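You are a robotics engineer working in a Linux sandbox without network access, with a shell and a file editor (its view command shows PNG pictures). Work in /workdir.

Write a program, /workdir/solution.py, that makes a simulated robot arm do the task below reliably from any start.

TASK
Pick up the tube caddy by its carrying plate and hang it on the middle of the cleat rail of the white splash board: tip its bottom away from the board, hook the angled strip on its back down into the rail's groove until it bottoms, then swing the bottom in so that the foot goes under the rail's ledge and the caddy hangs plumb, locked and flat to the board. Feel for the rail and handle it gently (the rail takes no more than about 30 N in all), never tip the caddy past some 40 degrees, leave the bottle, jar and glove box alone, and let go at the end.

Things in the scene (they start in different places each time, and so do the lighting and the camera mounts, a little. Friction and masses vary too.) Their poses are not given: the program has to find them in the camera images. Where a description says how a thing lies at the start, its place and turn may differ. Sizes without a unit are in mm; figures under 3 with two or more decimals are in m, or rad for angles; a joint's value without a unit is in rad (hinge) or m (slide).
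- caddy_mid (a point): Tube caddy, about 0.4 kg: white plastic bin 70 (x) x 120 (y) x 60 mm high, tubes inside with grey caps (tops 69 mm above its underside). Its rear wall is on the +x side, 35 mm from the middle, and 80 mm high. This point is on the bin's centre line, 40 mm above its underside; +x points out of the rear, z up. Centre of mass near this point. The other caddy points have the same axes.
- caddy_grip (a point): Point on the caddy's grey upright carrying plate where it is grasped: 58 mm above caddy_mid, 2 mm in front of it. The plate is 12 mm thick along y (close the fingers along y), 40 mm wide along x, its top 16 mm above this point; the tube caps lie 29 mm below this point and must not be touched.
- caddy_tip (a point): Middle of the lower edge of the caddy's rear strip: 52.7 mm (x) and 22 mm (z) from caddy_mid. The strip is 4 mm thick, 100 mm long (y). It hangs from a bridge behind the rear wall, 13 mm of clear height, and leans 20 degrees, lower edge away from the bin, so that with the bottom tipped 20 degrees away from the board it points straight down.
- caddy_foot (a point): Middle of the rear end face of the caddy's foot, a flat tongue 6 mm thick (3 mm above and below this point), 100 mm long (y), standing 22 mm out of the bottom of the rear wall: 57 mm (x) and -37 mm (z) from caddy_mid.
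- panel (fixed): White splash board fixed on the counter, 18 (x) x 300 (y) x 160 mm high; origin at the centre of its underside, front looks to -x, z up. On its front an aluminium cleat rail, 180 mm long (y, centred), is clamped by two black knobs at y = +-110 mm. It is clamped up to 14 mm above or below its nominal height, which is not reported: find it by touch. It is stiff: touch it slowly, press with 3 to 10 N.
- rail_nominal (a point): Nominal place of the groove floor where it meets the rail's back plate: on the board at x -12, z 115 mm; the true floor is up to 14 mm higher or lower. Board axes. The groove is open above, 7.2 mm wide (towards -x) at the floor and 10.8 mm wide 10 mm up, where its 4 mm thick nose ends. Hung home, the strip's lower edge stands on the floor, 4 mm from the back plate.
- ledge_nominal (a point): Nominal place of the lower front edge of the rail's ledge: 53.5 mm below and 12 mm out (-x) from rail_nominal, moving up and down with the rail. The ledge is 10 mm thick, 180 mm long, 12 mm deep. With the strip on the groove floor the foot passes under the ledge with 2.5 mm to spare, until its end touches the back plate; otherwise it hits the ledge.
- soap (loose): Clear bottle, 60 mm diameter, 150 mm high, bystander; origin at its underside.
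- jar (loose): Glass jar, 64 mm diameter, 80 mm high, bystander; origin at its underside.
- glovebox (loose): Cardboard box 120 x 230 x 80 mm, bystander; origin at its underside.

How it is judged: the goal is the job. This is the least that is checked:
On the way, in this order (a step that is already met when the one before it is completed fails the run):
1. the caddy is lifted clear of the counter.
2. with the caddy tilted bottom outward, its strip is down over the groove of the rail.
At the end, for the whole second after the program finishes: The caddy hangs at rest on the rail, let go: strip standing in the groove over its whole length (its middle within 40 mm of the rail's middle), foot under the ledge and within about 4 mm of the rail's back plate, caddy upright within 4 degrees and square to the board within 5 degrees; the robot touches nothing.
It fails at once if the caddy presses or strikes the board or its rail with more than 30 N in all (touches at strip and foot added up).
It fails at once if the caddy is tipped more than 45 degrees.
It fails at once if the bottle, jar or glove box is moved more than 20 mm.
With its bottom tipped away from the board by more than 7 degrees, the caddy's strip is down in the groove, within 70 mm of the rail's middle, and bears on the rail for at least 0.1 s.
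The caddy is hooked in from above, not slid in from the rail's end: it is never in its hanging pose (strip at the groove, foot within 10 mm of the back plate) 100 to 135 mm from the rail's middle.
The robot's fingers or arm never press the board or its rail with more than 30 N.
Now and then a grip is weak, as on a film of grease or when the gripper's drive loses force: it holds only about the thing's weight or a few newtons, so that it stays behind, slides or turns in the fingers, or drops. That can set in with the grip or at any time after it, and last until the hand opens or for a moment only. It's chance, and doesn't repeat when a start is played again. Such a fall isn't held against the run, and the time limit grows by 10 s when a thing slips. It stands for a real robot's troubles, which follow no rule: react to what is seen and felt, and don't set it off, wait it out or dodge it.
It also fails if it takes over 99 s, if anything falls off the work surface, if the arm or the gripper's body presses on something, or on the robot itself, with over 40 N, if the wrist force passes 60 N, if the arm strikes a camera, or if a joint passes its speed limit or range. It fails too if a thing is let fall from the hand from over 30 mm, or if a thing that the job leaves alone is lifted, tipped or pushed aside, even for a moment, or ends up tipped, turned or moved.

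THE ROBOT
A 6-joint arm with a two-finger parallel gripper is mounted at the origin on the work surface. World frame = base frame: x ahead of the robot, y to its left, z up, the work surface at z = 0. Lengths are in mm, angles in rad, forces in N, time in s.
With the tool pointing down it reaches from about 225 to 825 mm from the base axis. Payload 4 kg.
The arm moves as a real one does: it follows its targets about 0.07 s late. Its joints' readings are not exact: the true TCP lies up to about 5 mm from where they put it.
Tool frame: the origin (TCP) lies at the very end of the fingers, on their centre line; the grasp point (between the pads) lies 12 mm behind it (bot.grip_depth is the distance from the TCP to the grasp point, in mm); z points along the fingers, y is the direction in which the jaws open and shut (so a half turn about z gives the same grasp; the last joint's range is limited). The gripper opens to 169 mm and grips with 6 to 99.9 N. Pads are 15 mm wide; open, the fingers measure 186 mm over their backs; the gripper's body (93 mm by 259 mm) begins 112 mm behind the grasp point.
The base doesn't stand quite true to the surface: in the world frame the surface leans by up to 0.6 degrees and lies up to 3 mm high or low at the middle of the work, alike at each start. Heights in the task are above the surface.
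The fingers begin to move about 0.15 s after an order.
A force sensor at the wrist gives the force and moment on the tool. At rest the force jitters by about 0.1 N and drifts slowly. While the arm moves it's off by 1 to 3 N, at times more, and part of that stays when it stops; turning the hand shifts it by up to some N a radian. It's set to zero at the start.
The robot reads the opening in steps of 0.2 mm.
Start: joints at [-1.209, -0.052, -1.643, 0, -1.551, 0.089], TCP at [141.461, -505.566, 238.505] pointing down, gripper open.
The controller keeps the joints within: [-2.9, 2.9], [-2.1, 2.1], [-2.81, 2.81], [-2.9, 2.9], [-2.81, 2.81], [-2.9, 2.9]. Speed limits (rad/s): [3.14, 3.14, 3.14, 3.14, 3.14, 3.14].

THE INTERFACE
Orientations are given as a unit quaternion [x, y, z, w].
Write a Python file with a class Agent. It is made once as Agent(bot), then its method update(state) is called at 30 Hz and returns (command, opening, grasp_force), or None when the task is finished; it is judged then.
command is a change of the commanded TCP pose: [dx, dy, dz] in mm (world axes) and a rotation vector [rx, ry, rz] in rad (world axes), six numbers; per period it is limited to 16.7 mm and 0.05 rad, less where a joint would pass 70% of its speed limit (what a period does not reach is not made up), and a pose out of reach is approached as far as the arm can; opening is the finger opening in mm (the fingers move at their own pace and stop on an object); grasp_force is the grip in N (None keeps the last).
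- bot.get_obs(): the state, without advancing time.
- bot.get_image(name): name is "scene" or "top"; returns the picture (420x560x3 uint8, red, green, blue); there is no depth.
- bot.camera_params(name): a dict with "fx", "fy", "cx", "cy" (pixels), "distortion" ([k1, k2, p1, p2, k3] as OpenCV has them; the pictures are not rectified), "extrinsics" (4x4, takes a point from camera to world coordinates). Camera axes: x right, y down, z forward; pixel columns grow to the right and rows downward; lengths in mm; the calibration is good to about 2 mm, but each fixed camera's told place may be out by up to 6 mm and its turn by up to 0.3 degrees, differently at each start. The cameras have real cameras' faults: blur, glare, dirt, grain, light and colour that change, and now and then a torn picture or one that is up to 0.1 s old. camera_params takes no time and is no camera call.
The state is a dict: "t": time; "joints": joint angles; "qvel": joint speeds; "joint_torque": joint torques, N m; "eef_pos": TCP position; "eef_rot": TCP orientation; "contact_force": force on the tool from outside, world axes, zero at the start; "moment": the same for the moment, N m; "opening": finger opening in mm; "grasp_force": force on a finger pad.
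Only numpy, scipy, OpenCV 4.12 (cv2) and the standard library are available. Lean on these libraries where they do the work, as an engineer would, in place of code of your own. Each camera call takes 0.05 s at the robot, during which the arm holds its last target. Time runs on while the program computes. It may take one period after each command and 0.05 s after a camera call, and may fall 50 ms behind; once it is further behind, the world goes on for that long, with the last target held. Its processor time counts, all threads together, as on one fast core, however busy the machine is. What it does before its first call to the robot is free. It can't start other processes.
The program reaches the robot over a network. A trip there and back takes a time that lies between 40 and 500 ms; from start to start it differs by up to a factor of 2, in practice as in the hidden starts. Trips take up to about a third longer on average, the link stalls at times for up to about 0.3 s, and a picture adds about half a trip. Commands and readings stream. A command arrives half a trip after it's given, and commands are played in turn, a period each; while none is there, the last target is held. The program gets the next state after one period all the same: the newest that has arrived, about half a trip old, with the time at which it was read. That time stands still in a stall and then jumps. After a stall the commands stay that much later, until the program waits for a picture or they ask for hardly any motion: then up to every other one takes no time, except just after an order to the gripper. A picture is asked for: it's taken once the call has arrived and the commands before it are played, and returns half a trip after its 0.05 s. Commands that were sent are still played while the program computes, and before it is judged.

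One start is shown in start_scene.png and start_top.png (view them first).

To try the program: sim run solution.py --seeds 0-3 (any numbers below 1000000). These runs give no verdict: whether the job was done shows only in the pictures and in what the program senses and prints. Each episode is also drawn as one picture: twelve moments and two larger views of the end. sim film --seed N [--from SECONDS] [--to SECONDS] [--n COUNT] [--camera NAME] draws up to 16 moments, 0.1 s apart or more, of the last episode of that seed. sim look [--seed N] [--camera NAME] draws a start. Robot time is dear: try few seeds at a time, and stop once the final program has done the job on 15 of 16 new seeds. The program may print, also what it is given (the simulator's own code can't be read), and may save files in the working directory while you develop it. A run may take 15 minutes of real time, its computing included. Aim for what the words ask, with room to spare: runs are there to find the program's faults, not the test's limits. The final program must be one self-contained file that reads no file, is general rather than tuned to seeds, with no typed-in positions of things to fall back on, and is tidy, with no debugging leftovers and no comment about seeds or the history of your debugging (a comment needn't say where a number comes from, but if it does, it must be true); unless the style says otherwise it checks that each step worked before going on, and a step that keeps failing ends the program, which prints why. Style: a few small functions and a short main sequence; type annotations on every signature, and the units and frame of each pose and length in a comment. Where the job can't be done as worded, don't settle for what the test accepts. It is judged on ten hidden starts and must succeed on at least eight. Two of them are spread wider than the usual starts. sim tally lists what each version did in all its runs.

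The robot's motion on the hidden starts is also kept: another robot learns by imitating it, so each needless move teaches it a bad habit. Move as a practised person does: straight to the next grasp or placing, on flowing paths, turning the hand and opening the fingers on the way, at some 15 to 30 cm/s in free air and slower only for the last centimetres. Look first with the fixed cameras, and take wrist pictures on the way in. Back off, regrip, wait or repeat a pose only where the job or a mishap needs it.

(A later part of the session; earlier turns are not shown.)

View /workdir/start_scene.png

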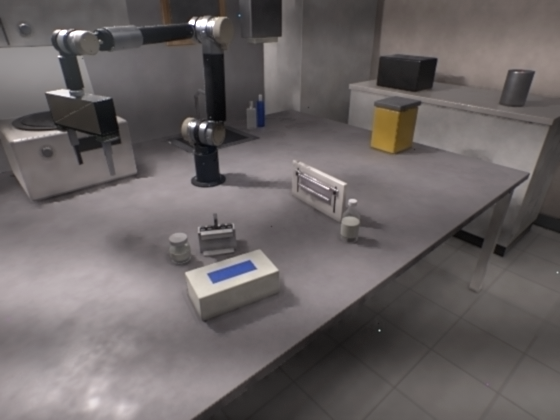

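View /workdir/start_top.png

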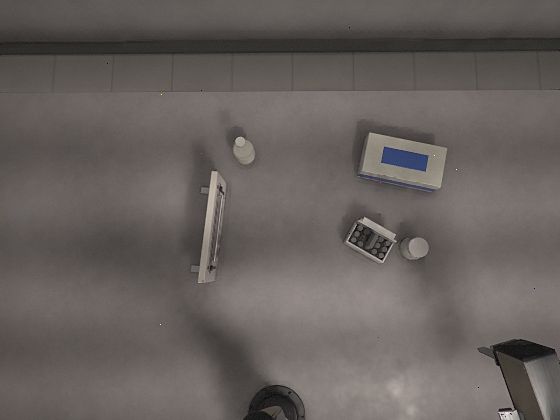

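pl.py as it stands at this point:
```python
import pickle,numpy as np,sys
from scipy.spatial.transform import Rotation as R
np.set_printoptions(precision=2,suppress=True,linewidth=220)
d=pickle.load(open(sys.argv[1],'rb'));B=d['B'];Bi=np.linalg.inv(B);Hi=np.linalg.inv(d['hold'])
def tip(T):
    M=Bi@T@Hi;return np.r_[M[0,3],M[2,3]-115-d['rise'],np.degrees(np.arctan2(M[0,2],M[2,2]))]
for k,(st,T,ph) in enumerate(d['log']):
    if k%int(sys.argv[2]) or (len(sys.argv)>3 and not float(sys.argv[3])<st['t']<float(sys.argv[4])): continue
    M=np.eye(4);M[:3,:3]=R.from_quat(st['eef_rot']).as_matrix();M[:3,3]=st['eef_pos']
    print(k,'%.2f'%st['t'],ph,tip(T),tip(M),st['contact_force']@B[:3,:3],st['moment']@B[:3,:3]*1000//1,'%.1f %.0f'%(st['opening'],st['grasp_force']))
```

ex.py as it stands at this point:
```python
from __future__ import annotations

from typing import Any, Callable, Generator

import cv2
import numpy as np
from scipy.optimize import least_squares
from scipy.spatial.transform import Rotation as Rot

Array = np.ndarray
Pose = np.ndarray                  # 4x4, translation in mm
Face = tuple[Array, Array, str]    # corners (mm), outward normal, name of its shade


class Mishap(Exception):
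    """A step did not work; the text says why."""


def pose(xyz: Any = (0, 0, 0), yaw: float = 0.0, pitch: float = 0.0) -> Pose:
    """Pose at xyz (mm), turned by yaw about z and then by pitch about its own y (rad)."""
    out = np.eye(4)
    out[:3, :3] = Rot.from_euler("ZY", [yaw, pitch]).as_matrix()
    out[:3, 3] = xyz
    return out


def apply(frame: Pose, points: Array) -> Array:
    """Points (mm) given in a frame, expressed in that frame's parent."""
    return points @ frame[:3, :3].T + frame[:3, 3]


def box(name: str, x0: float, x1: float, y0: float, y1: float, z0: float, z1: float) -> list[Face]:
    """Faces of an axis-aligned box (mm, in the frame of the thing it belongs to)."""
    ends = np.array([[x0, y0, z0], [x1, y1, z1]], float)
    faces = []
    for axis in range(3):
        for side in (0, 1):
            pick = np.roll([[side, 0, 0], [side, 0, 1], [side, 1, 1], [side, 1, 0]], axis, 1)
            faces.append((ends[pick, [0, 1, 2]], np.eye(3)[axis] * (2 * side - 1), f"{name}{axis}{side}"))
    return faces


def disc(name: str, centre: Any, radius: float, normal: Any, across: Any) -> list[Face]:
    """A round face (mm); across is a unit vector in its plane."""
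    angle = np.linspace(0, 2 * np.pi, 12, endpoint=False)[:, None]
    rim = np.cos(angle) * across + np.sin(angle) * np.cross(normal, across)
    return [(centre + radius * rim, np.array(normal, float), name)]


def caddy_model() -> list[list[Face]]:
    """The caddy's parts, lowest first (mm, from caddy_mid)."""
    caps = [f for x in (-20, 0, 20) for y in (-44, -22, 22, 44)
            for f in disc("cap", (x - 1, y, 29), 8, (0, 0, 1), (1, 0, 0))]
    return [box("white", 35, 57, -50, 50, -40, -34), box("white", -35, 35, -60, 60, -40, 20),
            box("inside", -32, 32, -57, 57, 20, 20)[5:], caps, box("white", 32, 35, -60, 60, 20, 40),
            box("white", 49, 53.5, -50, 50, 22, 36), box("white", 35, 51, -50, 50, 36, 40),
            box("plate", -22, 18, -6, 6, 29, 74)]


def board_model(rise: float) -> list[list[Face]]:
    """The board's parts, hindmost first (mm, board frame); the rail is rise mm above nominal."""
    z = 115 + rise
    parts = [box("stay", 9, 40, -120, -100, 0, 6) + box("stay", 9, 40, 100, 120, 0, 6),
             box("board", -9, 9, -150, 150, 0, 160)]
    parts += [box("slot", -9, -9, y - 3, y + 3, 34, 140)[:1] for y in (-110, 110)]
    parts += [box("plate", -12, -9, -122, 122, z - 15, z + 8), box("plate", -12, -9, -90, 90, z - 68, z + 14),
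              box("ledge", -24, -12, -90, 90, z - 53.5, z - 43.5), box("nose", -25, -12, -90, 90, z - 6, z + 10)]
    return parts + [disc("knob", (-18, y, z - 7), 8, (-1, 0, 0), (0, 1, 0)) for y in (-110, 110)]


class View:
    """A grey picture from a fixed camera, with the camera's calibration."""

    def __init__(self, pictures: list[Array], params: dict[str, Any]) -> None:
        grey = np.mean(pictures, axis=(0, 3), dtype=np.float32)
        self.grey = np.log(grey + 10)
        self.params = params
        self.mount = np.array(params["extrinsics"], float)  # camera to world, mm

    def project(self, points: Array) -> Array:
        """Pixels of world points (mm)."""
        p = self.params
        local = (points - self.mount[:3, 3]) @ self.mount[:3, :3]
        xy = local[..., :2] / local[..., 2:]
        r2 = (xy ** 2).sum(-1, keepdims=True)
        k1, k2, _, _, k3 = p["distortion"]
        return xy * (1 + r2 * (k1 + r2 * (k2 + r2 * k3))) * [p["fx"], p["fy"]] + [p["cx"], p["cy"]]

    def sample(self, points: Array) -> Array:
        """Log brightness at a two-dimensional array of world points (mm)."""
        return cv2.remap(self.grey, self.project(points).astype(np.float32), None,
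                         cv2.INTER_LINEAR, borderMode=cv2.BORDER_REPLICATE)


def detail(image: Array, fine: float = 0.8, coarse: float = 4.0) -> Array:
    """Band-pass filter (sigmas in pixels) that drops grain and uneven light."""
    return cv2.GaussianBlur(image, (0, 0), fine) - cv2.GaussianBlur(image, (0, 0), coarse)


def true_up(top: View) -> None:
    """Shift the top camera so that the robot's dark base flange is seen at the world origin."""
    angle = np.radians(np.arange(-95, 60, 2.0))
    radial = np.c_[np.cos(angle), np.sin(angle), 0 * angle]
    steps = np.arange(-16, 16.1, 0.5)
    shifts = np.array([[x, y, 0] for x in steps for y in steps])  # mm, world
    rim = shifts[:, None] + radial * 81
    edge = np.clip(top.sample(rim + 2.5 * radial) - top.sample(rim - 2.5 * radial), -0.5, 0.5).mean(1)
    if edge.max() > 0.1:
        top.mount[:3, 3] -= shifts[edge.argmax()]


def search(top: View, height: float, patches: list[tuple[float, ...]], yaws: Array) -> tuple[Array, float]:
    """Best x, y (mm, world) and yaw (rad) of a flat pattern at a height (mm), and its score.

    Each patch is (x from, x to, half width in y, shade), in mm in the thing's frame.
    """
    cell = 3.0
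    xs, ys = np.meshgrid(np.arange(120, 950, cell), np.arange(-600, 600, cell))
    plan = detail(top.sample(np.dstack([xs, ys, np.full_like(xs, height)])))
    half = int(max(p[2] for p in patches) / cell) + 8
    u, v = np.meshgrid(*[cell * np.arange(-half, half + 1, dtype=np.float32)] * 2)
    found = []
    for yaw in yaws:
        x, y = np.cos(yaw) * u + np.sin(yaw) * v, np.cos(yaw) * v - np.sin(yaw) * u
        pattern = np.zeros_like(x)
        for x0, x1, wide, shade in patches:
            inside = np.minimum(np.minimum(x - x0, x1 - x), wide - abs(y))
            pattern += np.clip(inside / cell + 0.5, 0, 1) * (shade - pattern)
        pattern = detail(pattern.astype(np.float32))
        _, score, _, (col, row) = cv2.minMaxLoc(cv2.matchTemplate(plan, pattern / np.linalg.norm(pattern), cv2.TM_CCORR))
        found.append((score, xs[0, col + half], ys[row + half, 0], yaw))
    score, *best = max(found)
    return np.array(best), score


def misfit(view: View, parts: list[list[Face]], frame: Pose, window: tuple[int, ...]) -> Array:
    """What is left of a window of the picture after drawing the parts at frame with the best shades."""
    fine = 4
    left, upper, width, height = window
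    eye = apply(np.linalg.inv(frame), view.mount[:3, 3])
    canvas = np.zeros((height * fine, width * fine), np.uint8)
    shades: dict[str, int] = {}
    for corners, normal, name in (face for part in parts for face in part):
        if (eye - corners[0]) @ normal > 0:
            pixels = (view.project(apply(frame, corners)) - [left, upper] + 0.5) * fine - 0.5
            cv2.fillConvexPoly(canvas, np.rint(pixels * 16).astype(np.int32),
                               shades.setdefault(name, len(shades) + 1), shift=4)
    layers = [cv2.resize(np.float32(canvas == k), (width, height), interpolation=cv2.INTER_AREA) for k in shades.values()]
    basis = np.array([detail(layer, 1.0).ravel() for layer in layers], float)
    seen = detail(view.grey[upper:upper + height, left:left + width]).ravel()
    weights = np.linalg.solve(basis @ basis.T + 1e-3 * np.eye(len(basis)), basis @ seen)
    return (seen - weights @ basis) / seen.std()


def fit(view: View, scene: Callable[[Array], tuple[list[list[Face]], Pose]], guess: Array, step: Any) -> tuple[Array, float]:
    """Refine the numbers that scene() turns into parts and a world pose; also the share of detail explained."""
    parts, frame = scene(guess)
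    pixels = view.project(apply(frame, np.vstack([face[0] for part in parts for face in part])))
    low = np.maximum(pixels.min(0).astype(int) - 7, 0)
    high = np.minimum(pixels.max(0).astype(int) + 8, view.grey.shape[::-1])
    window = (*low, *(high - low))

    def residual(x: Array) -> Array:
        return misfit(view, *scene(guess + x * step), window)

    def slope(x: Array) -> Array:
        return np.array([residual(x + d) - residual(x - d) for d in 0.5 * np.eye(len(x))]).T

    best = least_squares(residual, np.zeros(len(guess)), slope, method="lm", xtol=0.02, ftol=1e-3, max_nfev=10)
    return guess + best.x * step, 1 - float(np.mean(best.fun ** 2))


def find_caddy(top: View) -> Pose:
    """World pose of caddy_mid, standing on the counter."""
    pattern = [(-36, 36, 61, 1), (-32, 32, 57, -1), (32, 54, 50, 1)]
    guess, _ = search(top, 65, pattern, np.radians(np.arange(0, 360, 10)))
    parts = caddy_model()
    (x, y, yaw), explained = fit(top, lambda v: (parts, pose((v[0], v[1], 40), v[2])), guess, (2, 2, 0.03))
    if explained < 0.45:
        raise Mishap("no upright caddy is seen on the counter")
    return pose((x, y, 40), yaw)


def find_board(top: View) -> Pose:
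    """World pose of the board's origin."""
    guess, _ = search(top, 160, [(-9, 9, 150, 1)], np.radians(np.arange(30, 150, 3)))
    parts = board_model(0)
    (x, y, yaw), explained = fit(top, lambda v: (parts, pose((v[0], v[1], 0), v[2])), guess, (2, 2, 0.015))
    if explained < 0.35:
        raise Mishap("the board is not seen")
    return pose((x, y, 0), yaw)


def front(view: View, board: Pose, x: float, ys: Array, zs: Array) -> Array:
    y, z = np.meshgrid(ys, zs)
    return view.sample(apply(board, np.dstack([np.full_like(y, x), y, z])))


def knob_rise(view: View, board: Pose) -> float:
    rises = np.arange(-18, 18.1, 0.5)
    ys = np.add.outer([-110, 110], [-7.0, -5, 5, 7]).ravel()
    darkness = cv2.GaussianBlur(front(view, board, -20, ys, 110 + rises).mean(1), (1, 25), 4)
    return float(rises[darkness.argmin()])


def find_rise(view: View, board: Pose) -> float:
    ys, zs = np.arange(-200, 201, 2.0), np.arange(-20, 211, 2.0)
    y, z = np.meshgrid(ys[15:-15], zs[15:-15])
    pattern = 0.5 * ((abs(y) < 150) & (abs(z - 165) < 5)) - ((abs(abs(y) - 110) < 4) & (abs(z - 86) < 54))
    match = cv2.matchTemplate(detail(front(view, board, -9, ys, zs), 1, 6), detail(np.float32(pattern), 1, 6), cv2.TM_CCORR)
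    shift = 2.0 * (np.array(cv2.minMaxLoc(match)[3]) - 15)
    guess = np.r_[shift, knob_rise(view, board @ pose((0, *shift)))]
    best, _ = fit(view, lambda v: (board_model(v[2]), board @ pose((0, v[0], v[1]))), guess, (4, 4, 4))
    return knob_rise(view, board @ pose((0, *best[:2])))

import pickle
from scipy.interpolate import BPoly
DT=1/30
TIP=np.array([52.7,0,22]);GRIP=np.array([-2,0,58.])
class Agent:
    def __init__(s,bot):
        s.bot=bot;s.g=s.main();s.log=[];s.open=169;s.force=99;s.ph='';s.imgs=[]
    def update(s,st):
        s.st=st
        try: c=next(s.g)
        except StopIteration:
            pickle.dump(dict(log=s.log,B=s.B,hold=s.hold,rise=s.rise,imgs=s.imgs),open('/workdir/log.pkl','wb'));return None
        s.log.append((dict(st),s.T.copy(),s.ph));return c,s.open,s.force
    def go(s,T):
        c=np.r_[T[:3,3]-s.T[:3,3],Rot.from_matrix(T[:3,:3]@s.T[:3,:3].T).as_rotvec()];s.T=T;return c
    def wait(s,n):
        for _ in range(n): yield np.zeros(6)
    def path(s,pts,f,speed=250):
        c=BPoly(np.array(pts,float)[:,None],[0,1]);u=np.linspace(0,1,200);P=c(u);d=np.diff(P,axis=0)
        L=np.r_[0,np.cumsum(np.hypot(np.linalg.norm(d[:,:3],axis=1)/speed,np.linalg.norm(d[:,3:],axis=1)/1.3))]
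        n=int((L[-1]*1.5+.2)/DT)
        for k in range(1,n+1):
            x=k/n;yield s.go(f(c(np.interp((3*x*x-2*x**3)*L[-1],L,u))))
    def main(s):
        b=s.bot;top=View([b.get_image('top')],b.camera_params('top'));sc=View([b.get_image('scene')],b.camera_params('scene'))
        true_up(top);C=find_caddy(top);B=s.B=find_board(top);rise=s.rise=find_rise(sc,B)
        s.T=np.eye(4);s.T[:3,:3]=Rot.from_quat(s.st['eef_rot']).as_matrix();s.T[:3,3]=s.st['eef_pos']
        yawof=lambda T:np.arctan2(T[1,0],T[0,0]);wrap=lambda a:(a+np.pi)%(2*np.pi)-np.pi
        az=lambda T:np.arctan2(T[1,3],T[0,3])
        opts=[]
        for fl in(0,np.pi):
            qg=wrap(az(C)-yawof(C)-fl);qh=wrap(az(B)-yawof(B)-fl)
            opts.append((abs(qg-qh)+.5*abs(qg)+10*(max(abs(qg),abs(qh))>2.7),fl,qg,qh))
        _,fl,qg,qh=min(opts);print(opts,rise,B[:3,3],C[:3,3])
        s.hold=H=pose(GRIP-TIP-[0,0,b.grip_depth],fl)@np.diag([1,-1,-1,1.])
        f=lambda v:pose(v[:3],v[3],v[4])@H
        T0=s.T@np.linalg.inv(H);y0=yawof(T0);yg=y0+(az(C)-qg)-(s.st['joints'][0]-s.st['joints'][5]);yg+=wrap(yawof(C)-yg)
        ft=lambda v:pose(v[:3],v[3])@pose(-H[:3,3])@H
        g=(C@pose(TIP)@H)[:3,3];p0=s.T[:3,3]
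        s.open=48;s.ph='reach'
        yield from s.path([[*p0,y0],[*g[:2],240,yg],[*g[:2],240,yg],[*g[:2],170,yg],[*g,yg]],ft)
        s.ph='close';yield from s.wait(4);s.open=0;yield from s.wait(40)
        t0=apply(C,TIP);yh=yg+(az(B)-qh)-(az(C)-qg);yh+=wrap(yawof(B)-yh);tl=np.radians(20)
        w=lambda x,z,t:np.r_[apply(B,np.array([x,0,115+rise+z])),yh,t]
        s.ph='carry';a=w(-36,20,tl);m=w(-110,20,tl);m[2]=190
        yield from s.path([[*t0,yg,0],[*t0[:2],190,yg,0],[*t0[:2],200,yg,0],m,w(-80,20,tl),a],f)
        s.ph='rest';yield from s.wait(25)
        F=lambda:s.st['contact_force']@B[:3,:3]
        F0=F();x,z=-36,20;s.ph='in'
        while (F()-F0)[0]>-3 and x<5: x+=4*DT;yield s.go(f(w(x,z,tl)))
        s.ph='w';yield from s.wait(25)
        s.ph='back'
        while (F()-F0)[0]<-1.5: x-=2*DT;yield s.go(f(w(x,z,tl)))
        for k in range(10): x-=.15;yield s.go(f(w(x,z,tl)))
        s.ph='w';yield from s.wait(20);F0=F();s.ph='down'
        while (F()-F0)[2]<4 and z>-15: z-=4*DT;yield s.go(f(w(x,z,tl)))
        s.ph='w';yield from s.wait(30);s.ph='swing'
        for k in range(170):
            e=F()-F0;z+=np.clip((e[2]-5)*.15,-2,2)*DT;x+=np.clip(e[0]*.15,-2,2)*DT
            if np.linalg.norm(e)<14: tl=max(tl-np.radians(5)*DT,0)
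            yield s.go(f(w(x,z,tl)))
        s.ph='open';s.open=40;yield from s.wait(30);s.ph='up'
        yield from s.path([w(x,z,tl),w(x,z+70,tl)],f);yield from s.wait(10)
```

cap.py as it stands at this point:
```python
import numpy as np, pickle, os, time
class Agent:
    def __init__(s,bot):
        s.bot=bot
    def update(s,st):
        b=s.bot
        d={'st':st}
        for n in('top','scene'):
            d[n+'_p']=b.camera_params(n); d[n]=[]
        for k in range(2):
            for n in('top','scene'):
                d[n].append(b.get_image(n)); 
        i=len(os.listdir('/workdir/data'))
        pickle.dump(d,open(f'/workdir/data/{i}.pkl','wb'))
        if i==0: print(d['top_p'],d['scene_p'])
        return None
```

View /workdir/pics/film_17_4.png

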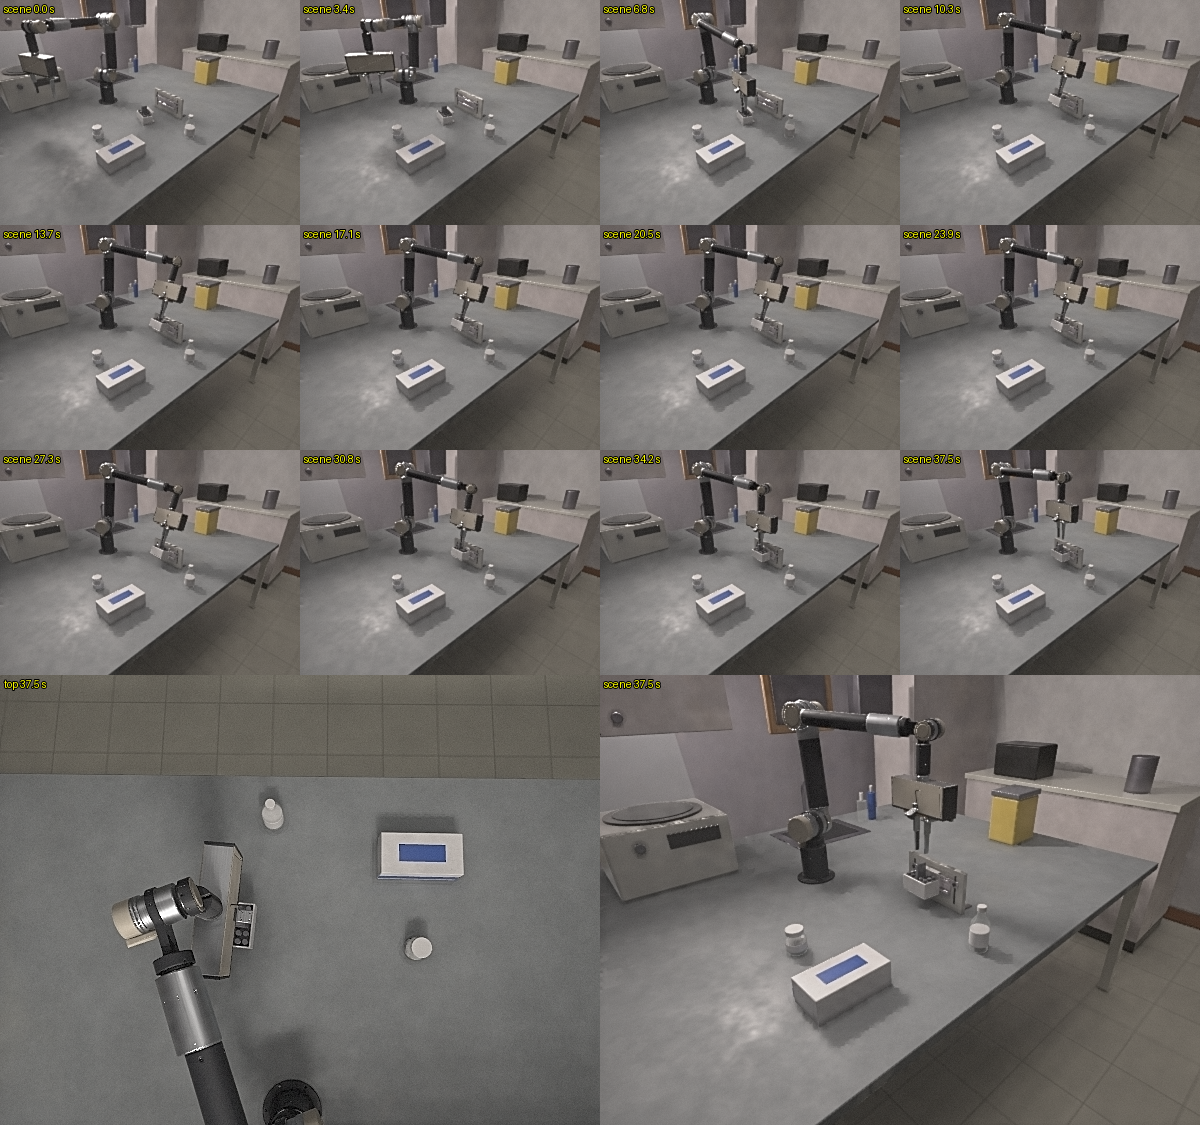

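```bash
cd /workdir; python3 - <<'E'
s=open('ex.txt').read()
s=s.replace("s.ph='w';yield from s.wait(30);s.ph='swing'","""s.ph='w';yield from s.wait(20)
        for g in (80,60,50,40,30,25,20,15,10):
            s.force=g;s.ph='g%d'%g;yield from s.wait(18)
        s.ph='swing'""").replace("range(170)","range(125)").replace("yield from s.wait(10)\n","yield from s.wait(10);s.imgs.append(b.get_image('scene'))\n")
open('ex2.py','w').write(open('vis.py').read()+s)
E
sim run ex2.py --seeds 5-5; python3 pl.py log.pkl 6 15 45 | cut -c1-130
python3 - <<'E'
import pickle,numpy as np,cv2
for i in range(16):
    d=pickle.load(open(f'/workdir/data/{i}.pkl','rb'));o=[]
    for n in('top','scene'):
        a,b=[np.float32(x.mean(2)) for x in d[n]]
        o.append([round(cv2.phaseCorrelate(cv2.GaussianBlur(a[r:r+60],(0,0),1),cv2.GaussianBlur(b[r:r+60],(0,0),1))[0][0],1) for r in range(60,300,60)])
    print(i,o)
E
```

```text
seed 5: ran (39.4 s, 0.53 s of it while the program computed)
  peaks (forces smoothed over 0.04 s; joint_speed as a share of its limit): {'wrist_N': 16.33, 'joint_speed': 0.33}
  printed:
    [(np.float64(1.7155442463728174), 0, np.float64(0.19386564726356204), np.float64(-1.4247457754774744)), (np.float64(16.138437387601666), 3.141592653589793, np.float64(-2.947727006326231), np.float64(1.7168468781123192))] -14.5 [612.90781346 112.02047814   0.        ] [524.7516115  -53.72362112  40.        ]
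seed 5 drawn, picture: /workdir/pics/film_18_5.png
1 run
414 15.09 in [-20.8  20.   20. ] [-22.27  21.58  19.91] [-0.53 -0.03 -3.2 ] [   7. -859.   21.] 11.3 99
420 15.26 in [-20.  20.  20.] [-21.61  21.58  19.91] [-0.69  0.19 -3.25] [   6. -871.   28.] 11.3 99
426 15.50 in [-19.2  20.   20. ] [-20.75  21.57  19.91] [-0.74 -0.07 -3.33] [  -5. -877.   29.] 11.3 99
432 15.68 in [-18.4  20.   20. ] [-20.28  21.59  19.91] [-0.93 -0.19 -3.38] [  -7. -867.   33.] 11.3 99
438 15.92 in [-17.6  20.   20. ] [-19.26  21.57  19.91] [-0.72  0.11 -3.35] [   0. -873.   27.] 11.3 99
444 16.10 in [-16.8  20.   20. ] [-18.53  21.58  19.91] [-0.78 -0.15 -3.12] [   1. -877.   35.] 11.3 99
450 16.31 in [-16.  20.  20.] [-17.71  21.58  19.91] [-0.88 -0.33 -3.4 ] [  -8. -870.   40.] 11.3 99
456 16.50 in [-15.2  20.   20. ] [-17.37  21.6   19.92] [-1.05 -0.4  -3.33] [   5. -825.   35.] 11.3 99
462 16.70 in [-14.4  20.   20. ] [-17.32  21.6   19.92] [-1.99 -0.59 -3.27] [ -54. -560.   41.] 11.3 99
468 16.92 w [-14.27  20.    20.  ] [-17.05  21.81  20.01] [-6.62 -1.31 -2.81] [-308.  711.   85.] 11.3 99
474 17.10 w [-14.27  20.    20.  ] [-17.    21.85  20.07] [-7.36 -1.38 -2.9 ] [-342.  900.   64.] 11.3 99
480 17.30 w [-14.27  20.    20.  ] [-17.    21.86  20.07] [-7.26 -1.47 -2.89] [-339.  893.   66.] 11.3 99
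486 17.51 w [-14.27  20.    20.  ] [-17.01  21.85  20.07] [-7.35 -1.56 -2.95] [-347.  902.   71.] 11.3 99
492 17.72 back [-14.53  20.    20.  ] [-17.01  21.85  20.07] [-7.27 -1.46 -2.98] [-345.  894.   62.] 11.3 99
498 17.91 back [-14.93  20.    20.  ] [-17.01  21.85  20.07] [-7.32 -1.42 -2.89] [-340.  891.   68.] 11.3 99
504 18.06 back [-15.33  20.    20.  ] [-17.01  21.85  20.07] [-7.24 -1.39 -2.92] [-342.  886.   69.] 11.3 99
510 18.30 back [-15.73  20.    20.  ] [-17.    21.85  20.07] [-7.3  -1.39 -2.94] [-346.  885.   65.] 11.3 99
516 18.51 back [-16.13  20.    20.  ] [-17.01  21.85  20.07] [-7.21 -1.46 -3.09] [-355.  828.   54.] 11.3 99
522 18.70 back [-16.53  20.    20.  ] [-17.02  21.85  20.07] [-6.75 -1.55 -3.06] [-380.  794.   43.] 11.3 99
528 18.90 back [-16.93  20.    20.  ] [-17.07  21.83  20.06] [-5.75 -1.24 -3.48] [-311.  467.   20.] 11.3 99
534 19.11 back [-17.33  20.    20.  ] [-17.14  21.8   20.05] [-4.85 -0.69 -3.19] [-116.  215.  -42.] 11.3 99
540 19.29 back [-17.73  20.    20.  ] [-17.2   21.64  19.98] [-4.59  0.21 -2.58] [ 94. 183. -95.] 11.3 99
546 19.49 back [-18.13  20.    20.  ] [-17.22  21.53  19.9 ] [-3.87  0.34 -2.75] [138.  13. -89.] 11.3 99
552 19.71 back [-18.53  20.    20.  ] [-17.3   21.44  19.85] [-2.56 -0.52 -3.26] [ -12. -363.  -19.] 11.3 99
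558 19.91 back [-19.35  20.    20.  ] [-17.48  21.47  19.83] [-1.34 -0.57 -3.16] [ -35. -723.   22.] 11.3 99
564 20.10 w [-20.1  20.   20. ] [-17.8   21.49  19.83] [-0.84 -0.23 -3.13] [  -7. -864.   36.] 11.3 99
570 20.31 w [-20.1  20.   20. ] [-17.94  21.42  19.83] [-0.74 -0.17 -3.2 ] [  13. -851.   38.] 11.3 99
576 20.50 w [-20.1  20.   20. ] [-19.02  21.4   19.83] [-0.75 -0.47 -3.26] [ -13. -862.   48.] 11.3 99
582 20.70 w [-20.1  20.   20. ] [-19.73  21.47  19.85] [-1.02 -0.47 -3.4 ] [  -9. -849.   50.] 11.3 99
588 20.88 down [-20.1   19.33  20.  ] [-20.09  21.54  19.88] [-1.09 -0.32 -3.22] [  -6. -856.   38.] 11.3 99
594 21.09 down [-20.1   18.53  20.  ] [-20.23  21.44  19.9 ] [-1.   -0.27 -3.15] [   7. -850.   41.] 11.3 99
600 21.31 down [-20.1   17.73  20.  ] [-20.19  20.84  19.89] [-0.81 -0.54 -3.04] [  -8. -860.   51.] 11.3 99
606 21.50 down [-20.1   16.93  20.  ] [-20.25  20.31  19.9 ] [-0.66 -0.42 -3.07] [  -8. -864.   49.] 11.3 99
612 21.71 down [-20.1   16.13  20.  ] [-20.21  19.7   19.89] [-0.69 -0.36 -3.3 ] [  -9. -870.   46.] 11.3 99
618 21.90 down [-20.1   15.33  20.  ] [-20.17  19.16  19.88] [-0.6  -0.4  -3.12] [  -8. -869.   41.] 11.3 99
624 22.10 down [-20.1   14.53  20.  ] [-20.19  17.93  19.89] [-0.72 -0.61 -3.29] [  -8. -877.   39.] 11.3 99
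630 22.29 down [-20.1   13.73  20.  ] [-20.28  16.83  19.91] [-0.34 -0.35 -3.3 ] [ -13. -879.   38.] 11.3 99
636 22.49 down [-20.1   12.93  20.  ] [-20.27  15.89  19.91] [-0.66 -0.25 -3.07] [   1. -872.   36.] 11.3 99
642 22.71 down [-20.1   12.13  20.  ] [-20.25  15.04  19.91] [-0.53 -0.22 -3.25] [ -11. -880.   38.] 11.3 99
648 22.92 down [-20.1   11.33  20.  ] [-20.23  14.19  19.91] [-0.52 -0.19 -3.22] [   0. -866.   28.] 11.3 99
654 23.06 down [-20.1   10.53  20.  ] [-20.22  13.63  19.91] [-0.65 -0.44 -3.44] [  -8. -875.   36.] 11.3 99
660 23.29 down [-20.1    9.73  20.  ] [-20.24  12.77  19.91] [-0.58 -0.01 -3.23] [  -4. -866.   33.] 11.3 99
666 23.51 down [-20.1    8.93  20.  ] [-20.27  11.93  19.91] [-0.62 -0.21 -3.14] [   8. -869.   37.] 11.3 99
672 23.72 down [-20.1    8.13  20.  ] [-20.25  11.08  19.91] [-0.82  0.07 -3.38] [   5. -869.   33.] 11.3 99
678 23.89 down [-20.1    7.33  20.  ] [-20.23  10.37  19.91] [-0.71 -0.06 -3.17] [ -12. -861.   44.] 11.3 99
684 24.10 down [-20.1    6.53  20.  ] [-20.21   9.53  19.9 ] [-1.   -0.13 -3.34] [  -5. -865.   34.] 11.3 99
690 24.31 down [-20.1    5.73  20.  ] [-20.27   8.72  19.91] [-0.9  -0.29 -3.26] [  -2. -857.   39.] 11.3 99
696 24.50 down [-20.1    4.93  20.  ] [-20.25   7.95  19.91] [-0.71 -0.09 -3.4 ] [   0. -878.   27.] 11.3 99
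702 24.71 down [-20.1    4.13  20.  ] [-20.23   7.11  19.91] [-0.68 -0.21 -3.26] [  -1. -873.   38.] 11.3 99
708 24.92 down [-20.1    3.33  20.  ] [-20.21   6.27  19.91] [-0.68 -0.26 -3.44] [  -9. -878.   42.] 11.3 99
714 25.09 down [-20.1    2.53  20.  ] [-20.2    5.56  19.9 ] [-0.81 -0.53 -3.37] [ -20. -871.   50.] 11.3 99
720 25.31 down [-20.1    1.73  20.  ] [-20.4    5.17  19.93] [-0.93  0.22 -1.07] [  47. -746.   23.] 11.3 99
726 25.51 w [-20.1    1.33  20.  ] [-20.61   4.97  19.96] [-1.06  0.84  2.57] [ 198. -524.  -29.] 11.3 99
732 25.71 w [-20.1    1.33  20.  ] [-20.87   4.72  19.98] [-0.86  0.94  6.64] [ 227. -371.  -48.] 11.3 99
738 25.92 w [-20.1    1.33  20.  ] [-20.9    4.71  19.98] [-0.89  1.11  6.73] [ 229. -376.  -47.] 11.3 99
744 26.10 g80 [-20.1    1.33  20.  ] [-20.89   4.71  19.99] [-0.9   1.03  6.76] [ 228. -368.  -45.] 11.3 99
750 26.27 g80 [-20.1    1.33  20.  ] [-20.89   4.71  19.99] [-0.91  1.11  6.65] [ 229. -375.  -49.] 11.3 99
756 26.51 g80 [-20.1    1.33  20.  ] [-20.89   4.71  19.98] [-0.93  1.1   6.81] [ 206. -361.  -40.] 11.5 80
762 26.72 g60 [-20.1    1.33  20.  ] [-20.88   4.71  19.98] [-0.93  0.87  6.79] [ 212. -362.  -36.] 11.5 80
768 26.90 g60 [-20.1    1.33  20.  ] [-20.89   4.71  19.98] [-0.87  0.93  6.7 ] [ 207. -369.  -44.] 11.5 80
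774 27.11 g60 [-20.1    1.33  20.  ] [-20.89   4.7   19.98] [-0.91  0.87  6.7 ] [ 209. -374.  -51.] 11.7 60
780 27.31 g50 [-20.1    1.33  20.  ] [-20.89   4.71  19.98] [-0.88  0.87  6.75] [ 214. -378.  -35.] 11.7 60
786 27.45 g50 [-20.1    1.33  20.  ] [-20.89   4.71  19.99] [-0.85  0.99  6.72] [ 217. -369.  -54.] 11.7 60
792 27.69 g50 [-20.1    1.33  20.  ] [-20.89   4.71  19.99] [-0.91  0.94  6.66] [ 204. -372.  -35.] 11.7 50
798 27.91 g40 [-20.1    1.33  20.  ] [-20.89   4.71  19.98] [-1.03  1.03  6.7 ] [ 211. -370.  -40.] 11.7 50
804 28.10 g40 [-20.1    1.33  20.  ] [-20.88   4.71  19.98] [-0.98  0.82  6.67] [ 202. -367.  -48.] 11.7 50
810 28.28 g40 [-20.1    1.33  20.  ] [-20.89   4.71  19.98] [-0.94  0.96  6.63] [ 204. -363.  -39.] 11.7 40
816 28.51 g30 [-20.1    1.33  20.  ] [-21.34   2.98  19.98] [-1.3   0.34 -2.41] [  39. -549.   -8.] 11.7 40
822 28.68 g30 [-20.1    1.33  20.  ] [-22.69   2.09  20.  ] [-2.27  0.32 -1.11] [  21. -293.  -25.] 11.7 40
828 28.88 g30 [-20.1    1.33  20.  ] [-22.51   2.17  20.02] [-4.72 -0.19  0.21] [ -4. 422. -28.] 11.9 30
834 29.11 g25 [-20.1    1.33  20.  ] [-21.82   2.24  20.02] [-5.58 -0.66  1.43] [-146.  740.   14.] 11.9 30
840 29.31 g25 [-20.1    1.33  20.  ] [-21.23   2.24  20.02] [-5.48 -0.81  1.85] [-170.  755.   -1.] 11.9 30
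846 29.51 g25 [-20.1    1.33  20.  ] [-20.79   2.18  19.99] [-5.79 -1.39  2.22] [-286.  860.   39.] 11.9 25
852 29.71 g20 [-20.1    1.33  20.  ] [-18.68   1.44  19.77] [-3.06 -0.4  -1.02] [ -68. -131.  -33.] 11.9 25
858 29.90 g20 [-20.1    1.33  20.  ] [-18.67   1.44  19.78] [-3.88 -0.31 -0.55] [-83. 135. -34.] 11.9 25
864 30.11 g20 [-20.1    1.33  20.  ] [-18.66   1.43  19.78] [-3.77 -0.16 -0.55] [-69. 135. -38.] 11.9 20
870 30.31 g15 [-20.1    1.33  20.  ] [-18.67   1.43  19.78] [-3.83 -0.26 -0.58] [-72. 133. -37.] 11.9 20
876 30.51 g15 [-20.1    1.33  20.  ] [-18.67   1.43  19.78] [-3.82 -0.24 -0.57] [-72. 138. -37.] 11.9 20
882 30.71 g15 [-20.1    1.33  20.  ] [-18.67   1.43  19.78] [-3.91 -0.25 -0.55] [-48. 139. -39.] 11.9 15
888 30.88 g10 [-20.1    1.33  20.  ] [-18.66   1.43  19.78] [-3.83 -0.26 -0.45] [-59. 135. -33.] 11.9 15
894 31.09 g10 [-20.1    1.33  20.  ] [-18.67   1.43  19.78] [-3.79 -0.21 -0.52] [-59. 137. -39.] 11.9 15
900 31.31 g10 [-20.1    1.33  20.  ] [-18.67   1.43  19.78] [-3.76 -0.16 -0.43] [-20. 127. -36.] 11.9 10
906 31.50 swing [-20.11   1.32  19.83] [-18.66   1.43  19.78] [-3.89 -0.06 -0.53] [-32. 134. -38.] 11.9 10
912 31.69 swing [-20.2    1.26  18.83] [-18.66   1.43  19.78] [-3.87 -0.06 -0.39] [-27. 136. -37.] 11.9 10
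918 31.88 swing [-20.28   1.2   17.83] [-18.67   1.4   19.74] [-3.67 -0.35  0.78] [-154.  292.  -12.] 11.9 10
924 32.09 swing [-20.36   1.19  16.83] [-18.82   1.22  18.78] [-3.19  0.31  0.54] [ -1.  11. -71.] 11.9 10
930 32.32 swing [-20.39   1.1   15.83] [-18.84   1.37  17.55] [-0.78 -0.68 -2.69] [ -83. -650.   31.] 11.9 10
936 32.51 swing [-20.38   0.96  14.83] [-19.32   1.87  16.64] [-0.96 -0.21 -3.16] [  -3. -685.   31.] 11.9 10
942 32.70 swing [-20.37   0.81  13.83] [-19.43   2.41  15.71] [-0.8  -0.16 -3.34] [ -10. -657.   43.] 11.9 10
948 32.91 swing [-20.37   0.65  12.83] [-19.47   2.48  14.68] [-0.93 -0.47 -3.64] [ -21. -606.   45.] 11.9 10
954 33.09 swing [-20.36   0.5   11.83] [-20.23   2.4   13.78] [-0.85 -0.32 -3.35] [ -16. -575.   47.] 11.9 10
960 33.30 swing [-20.36   0.35  10.83] [-20.55   2.25  12.74] [-0.79 -0.67 -3.22] [ -22. -529.   46.] 11.9 10
966 33.51 swing [-20.36   0.2    9.83] [-20.57   2.08  11.7 ] [-1.02 -0.04 -3.4 ] [ -27. -471.   42.] 11.9 10
972 33.71 swing [-20.36   0.05   8.83] [-20.54   1.94  10.7 ] [-1.1  -0.43 -3.35] [ -11. -417.   38.] 11.9 10
978 33.90 swing [-20.36  -0.1    7.83] [-20.53   1.79   9.74] [-0.96 -0.34 -3.41] [ -12. -367.   38.] 11.9 10
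984 34.10 swing [-20.36  -0.24   6.83] [-20.52   1.64   8.74] [-0.4  -0.17 -3.24] [ -14. -341.   23.] 11.9 10
990 34.31 swing [-20.35  -0.39   5.83] [-20.53   1.48   7.7 ] [-0.69 -0.27 -3.2 ] [  -4. -278.   36.] 11.9 10
996 34.51 swing [-20.35  -0.54   4.83] [-20.53   1.35   6.7 ] [-0.79 -0.26 -3.12] [ -11. -219.   36.] 11.9 10
1002 34.71 swing [-20.34  -0.69   3.83] [-20.59   1.23   5.71] [-1.07 -0.02 -3.01] [  26. -113.   29.] 11.9 10
1008 34.88 swing [-20.34  -0.81   2.83] [-20.88   1.41   4.82] [-0.53 -0.07 -0.49] [ 56. -88. -28.] 11.9 10
1014 35.08 swing [-20.32  -0.8    1.83] [-20.24   2.21   3.86] [0.5  0.04 4.2 ] [  84. -215.  -48.] 11.9 10
1020 35.31 swing [-20.24  -0.62   0.83] [-19.5    3.19   2.64] [2.05 0.5  9.8 ] [ 285. -580.  -57.] 11.9 10
1026 35.51 swing [-20.13  -0.32   0.67] [-18.92   4.     1.61] [ 3.08  1.09 13.31] [ 424. -810.  -55.] 11.9 10
1032 35.71 open [-20.05  -0.07   0.67] [-18.44   4.72   0.59] [ 3.68  1.49 16.02] [  440. -1105.   -48.] 11.9 10
1038 35.90 open [-20.05  -0.07   0.67] [-18.35   4.86   0.45] [ 3.4   0.74 14.42] [ 289. -926.  -41.] 11.9 10
1044 36.11 open [-20.05  -0.07   0.67] [-19.42   3.81   0.47] [-0.89 -0.37  0.32] [-9. 47. 43.] 25.7 0
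1050 36.31 open [-20.05  -0.07   0.67] [-20.47   2.71   0.49] [-0.66 -0.54  0.14] [-7. 33. 29.] 39.7 0
1056 36.51 open [-20.05  -0.07   0.67] [-20.73   1.85   0.54] [-0.98 -0.32  0.12] [-20.  38.  47.] 39.9 0
1062 36.70 up [-20.05   2.33   0.67] [-20.51   1.58   0.56] [-1.06 -0.34  0.06] [-22.  45.  46.] 39.9 0
1068 36.91 up [-20.05  29.12   0.67] [-20.35   1.54   0.57] [-1.16 -0.18 -0.09] [-16.  41.  40.] 39.9 0
1074 37.10 up [-20.05  61.1    0.67] [-20.5  10.    0.6] [-1.46  0.11 -1.87] [ 2. 43. 39.] 39.9 0
1080 37.19 up [-20.05  69.93   0.67] [-20.5   24.71   0.6 ] [-1.18  0.13  0.01] [-6. 52. 54.] 39.9 0
1086 37.51 up [-20.05  69.93   0.67] [-20.5   59.31   0.59] [-1.3  -0.25 -0.52] [-7. 57. 50.] 39.9 0
0 [[-0.0, -0.0, -0.0, -0.0], [-0.0, 0.0, 0.0, 0.0]]
1 [[-0.0, 0.0, 0.0, -0.0], [-0.0, -0.0, 0.0, -0.0]]
2 [[0.0, -0.0, 0.0, -0.0], [-0.0, -0.0, 0.0, 0.0]]
3 [[0.0, -0.0, -0.0, -0.0], [-0.0, 0.0, -0.0, 0.0]]
4 [[0.0, 0.0, 0.0, 0.0], [0.0, 0.0, 0.0, 0.0]]
5 [[-0.0, 0.0, 0.0, 0.0], [0.0, 0.0, 0.0, -0.0]]
6 [[0.0, -0.0, 0.0, -0.0], [0.0, -0.0, 0.0, -0.0]]
7 [[0.0, -0.0, -0.0, 0.0], [-0.0, -0.0, -0.0, 0.0]]
8 [[-0.0, -0.0, 0.0, -0.0], [-0.0, -0.0, -0.0, -0.0]]
9 [[0.0, -0.0, -0.0, -0.0], [-0.0, -0.0, -0.0, -0.0]]
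10 [[-0.0, 0.0, 0.0, 0.0], [-0.0, 0.0, -0.0, -0.0]]
11 [[-0.0, 0.0, 0.3, -16.6], [-0.0, 0.0, -0.0, 0.0]]
12 [[0.0, 0.0, -0.0, -0.0], [-0.0, 0.0, 0.0, 0.0]]
13 [[-0.0, 0.0, 0.0, -0.0], [-0.0, 0.0, 0.0, 0.0]]
14 [[0.0, 0.0, -0.0, 0.0], [-0.0, 0.0, 0.0, -0.1]]
15 [[-0.0, 0.0, 0.0, -0.0], [0.0, -0.0, -0.0, -0.0]]
```

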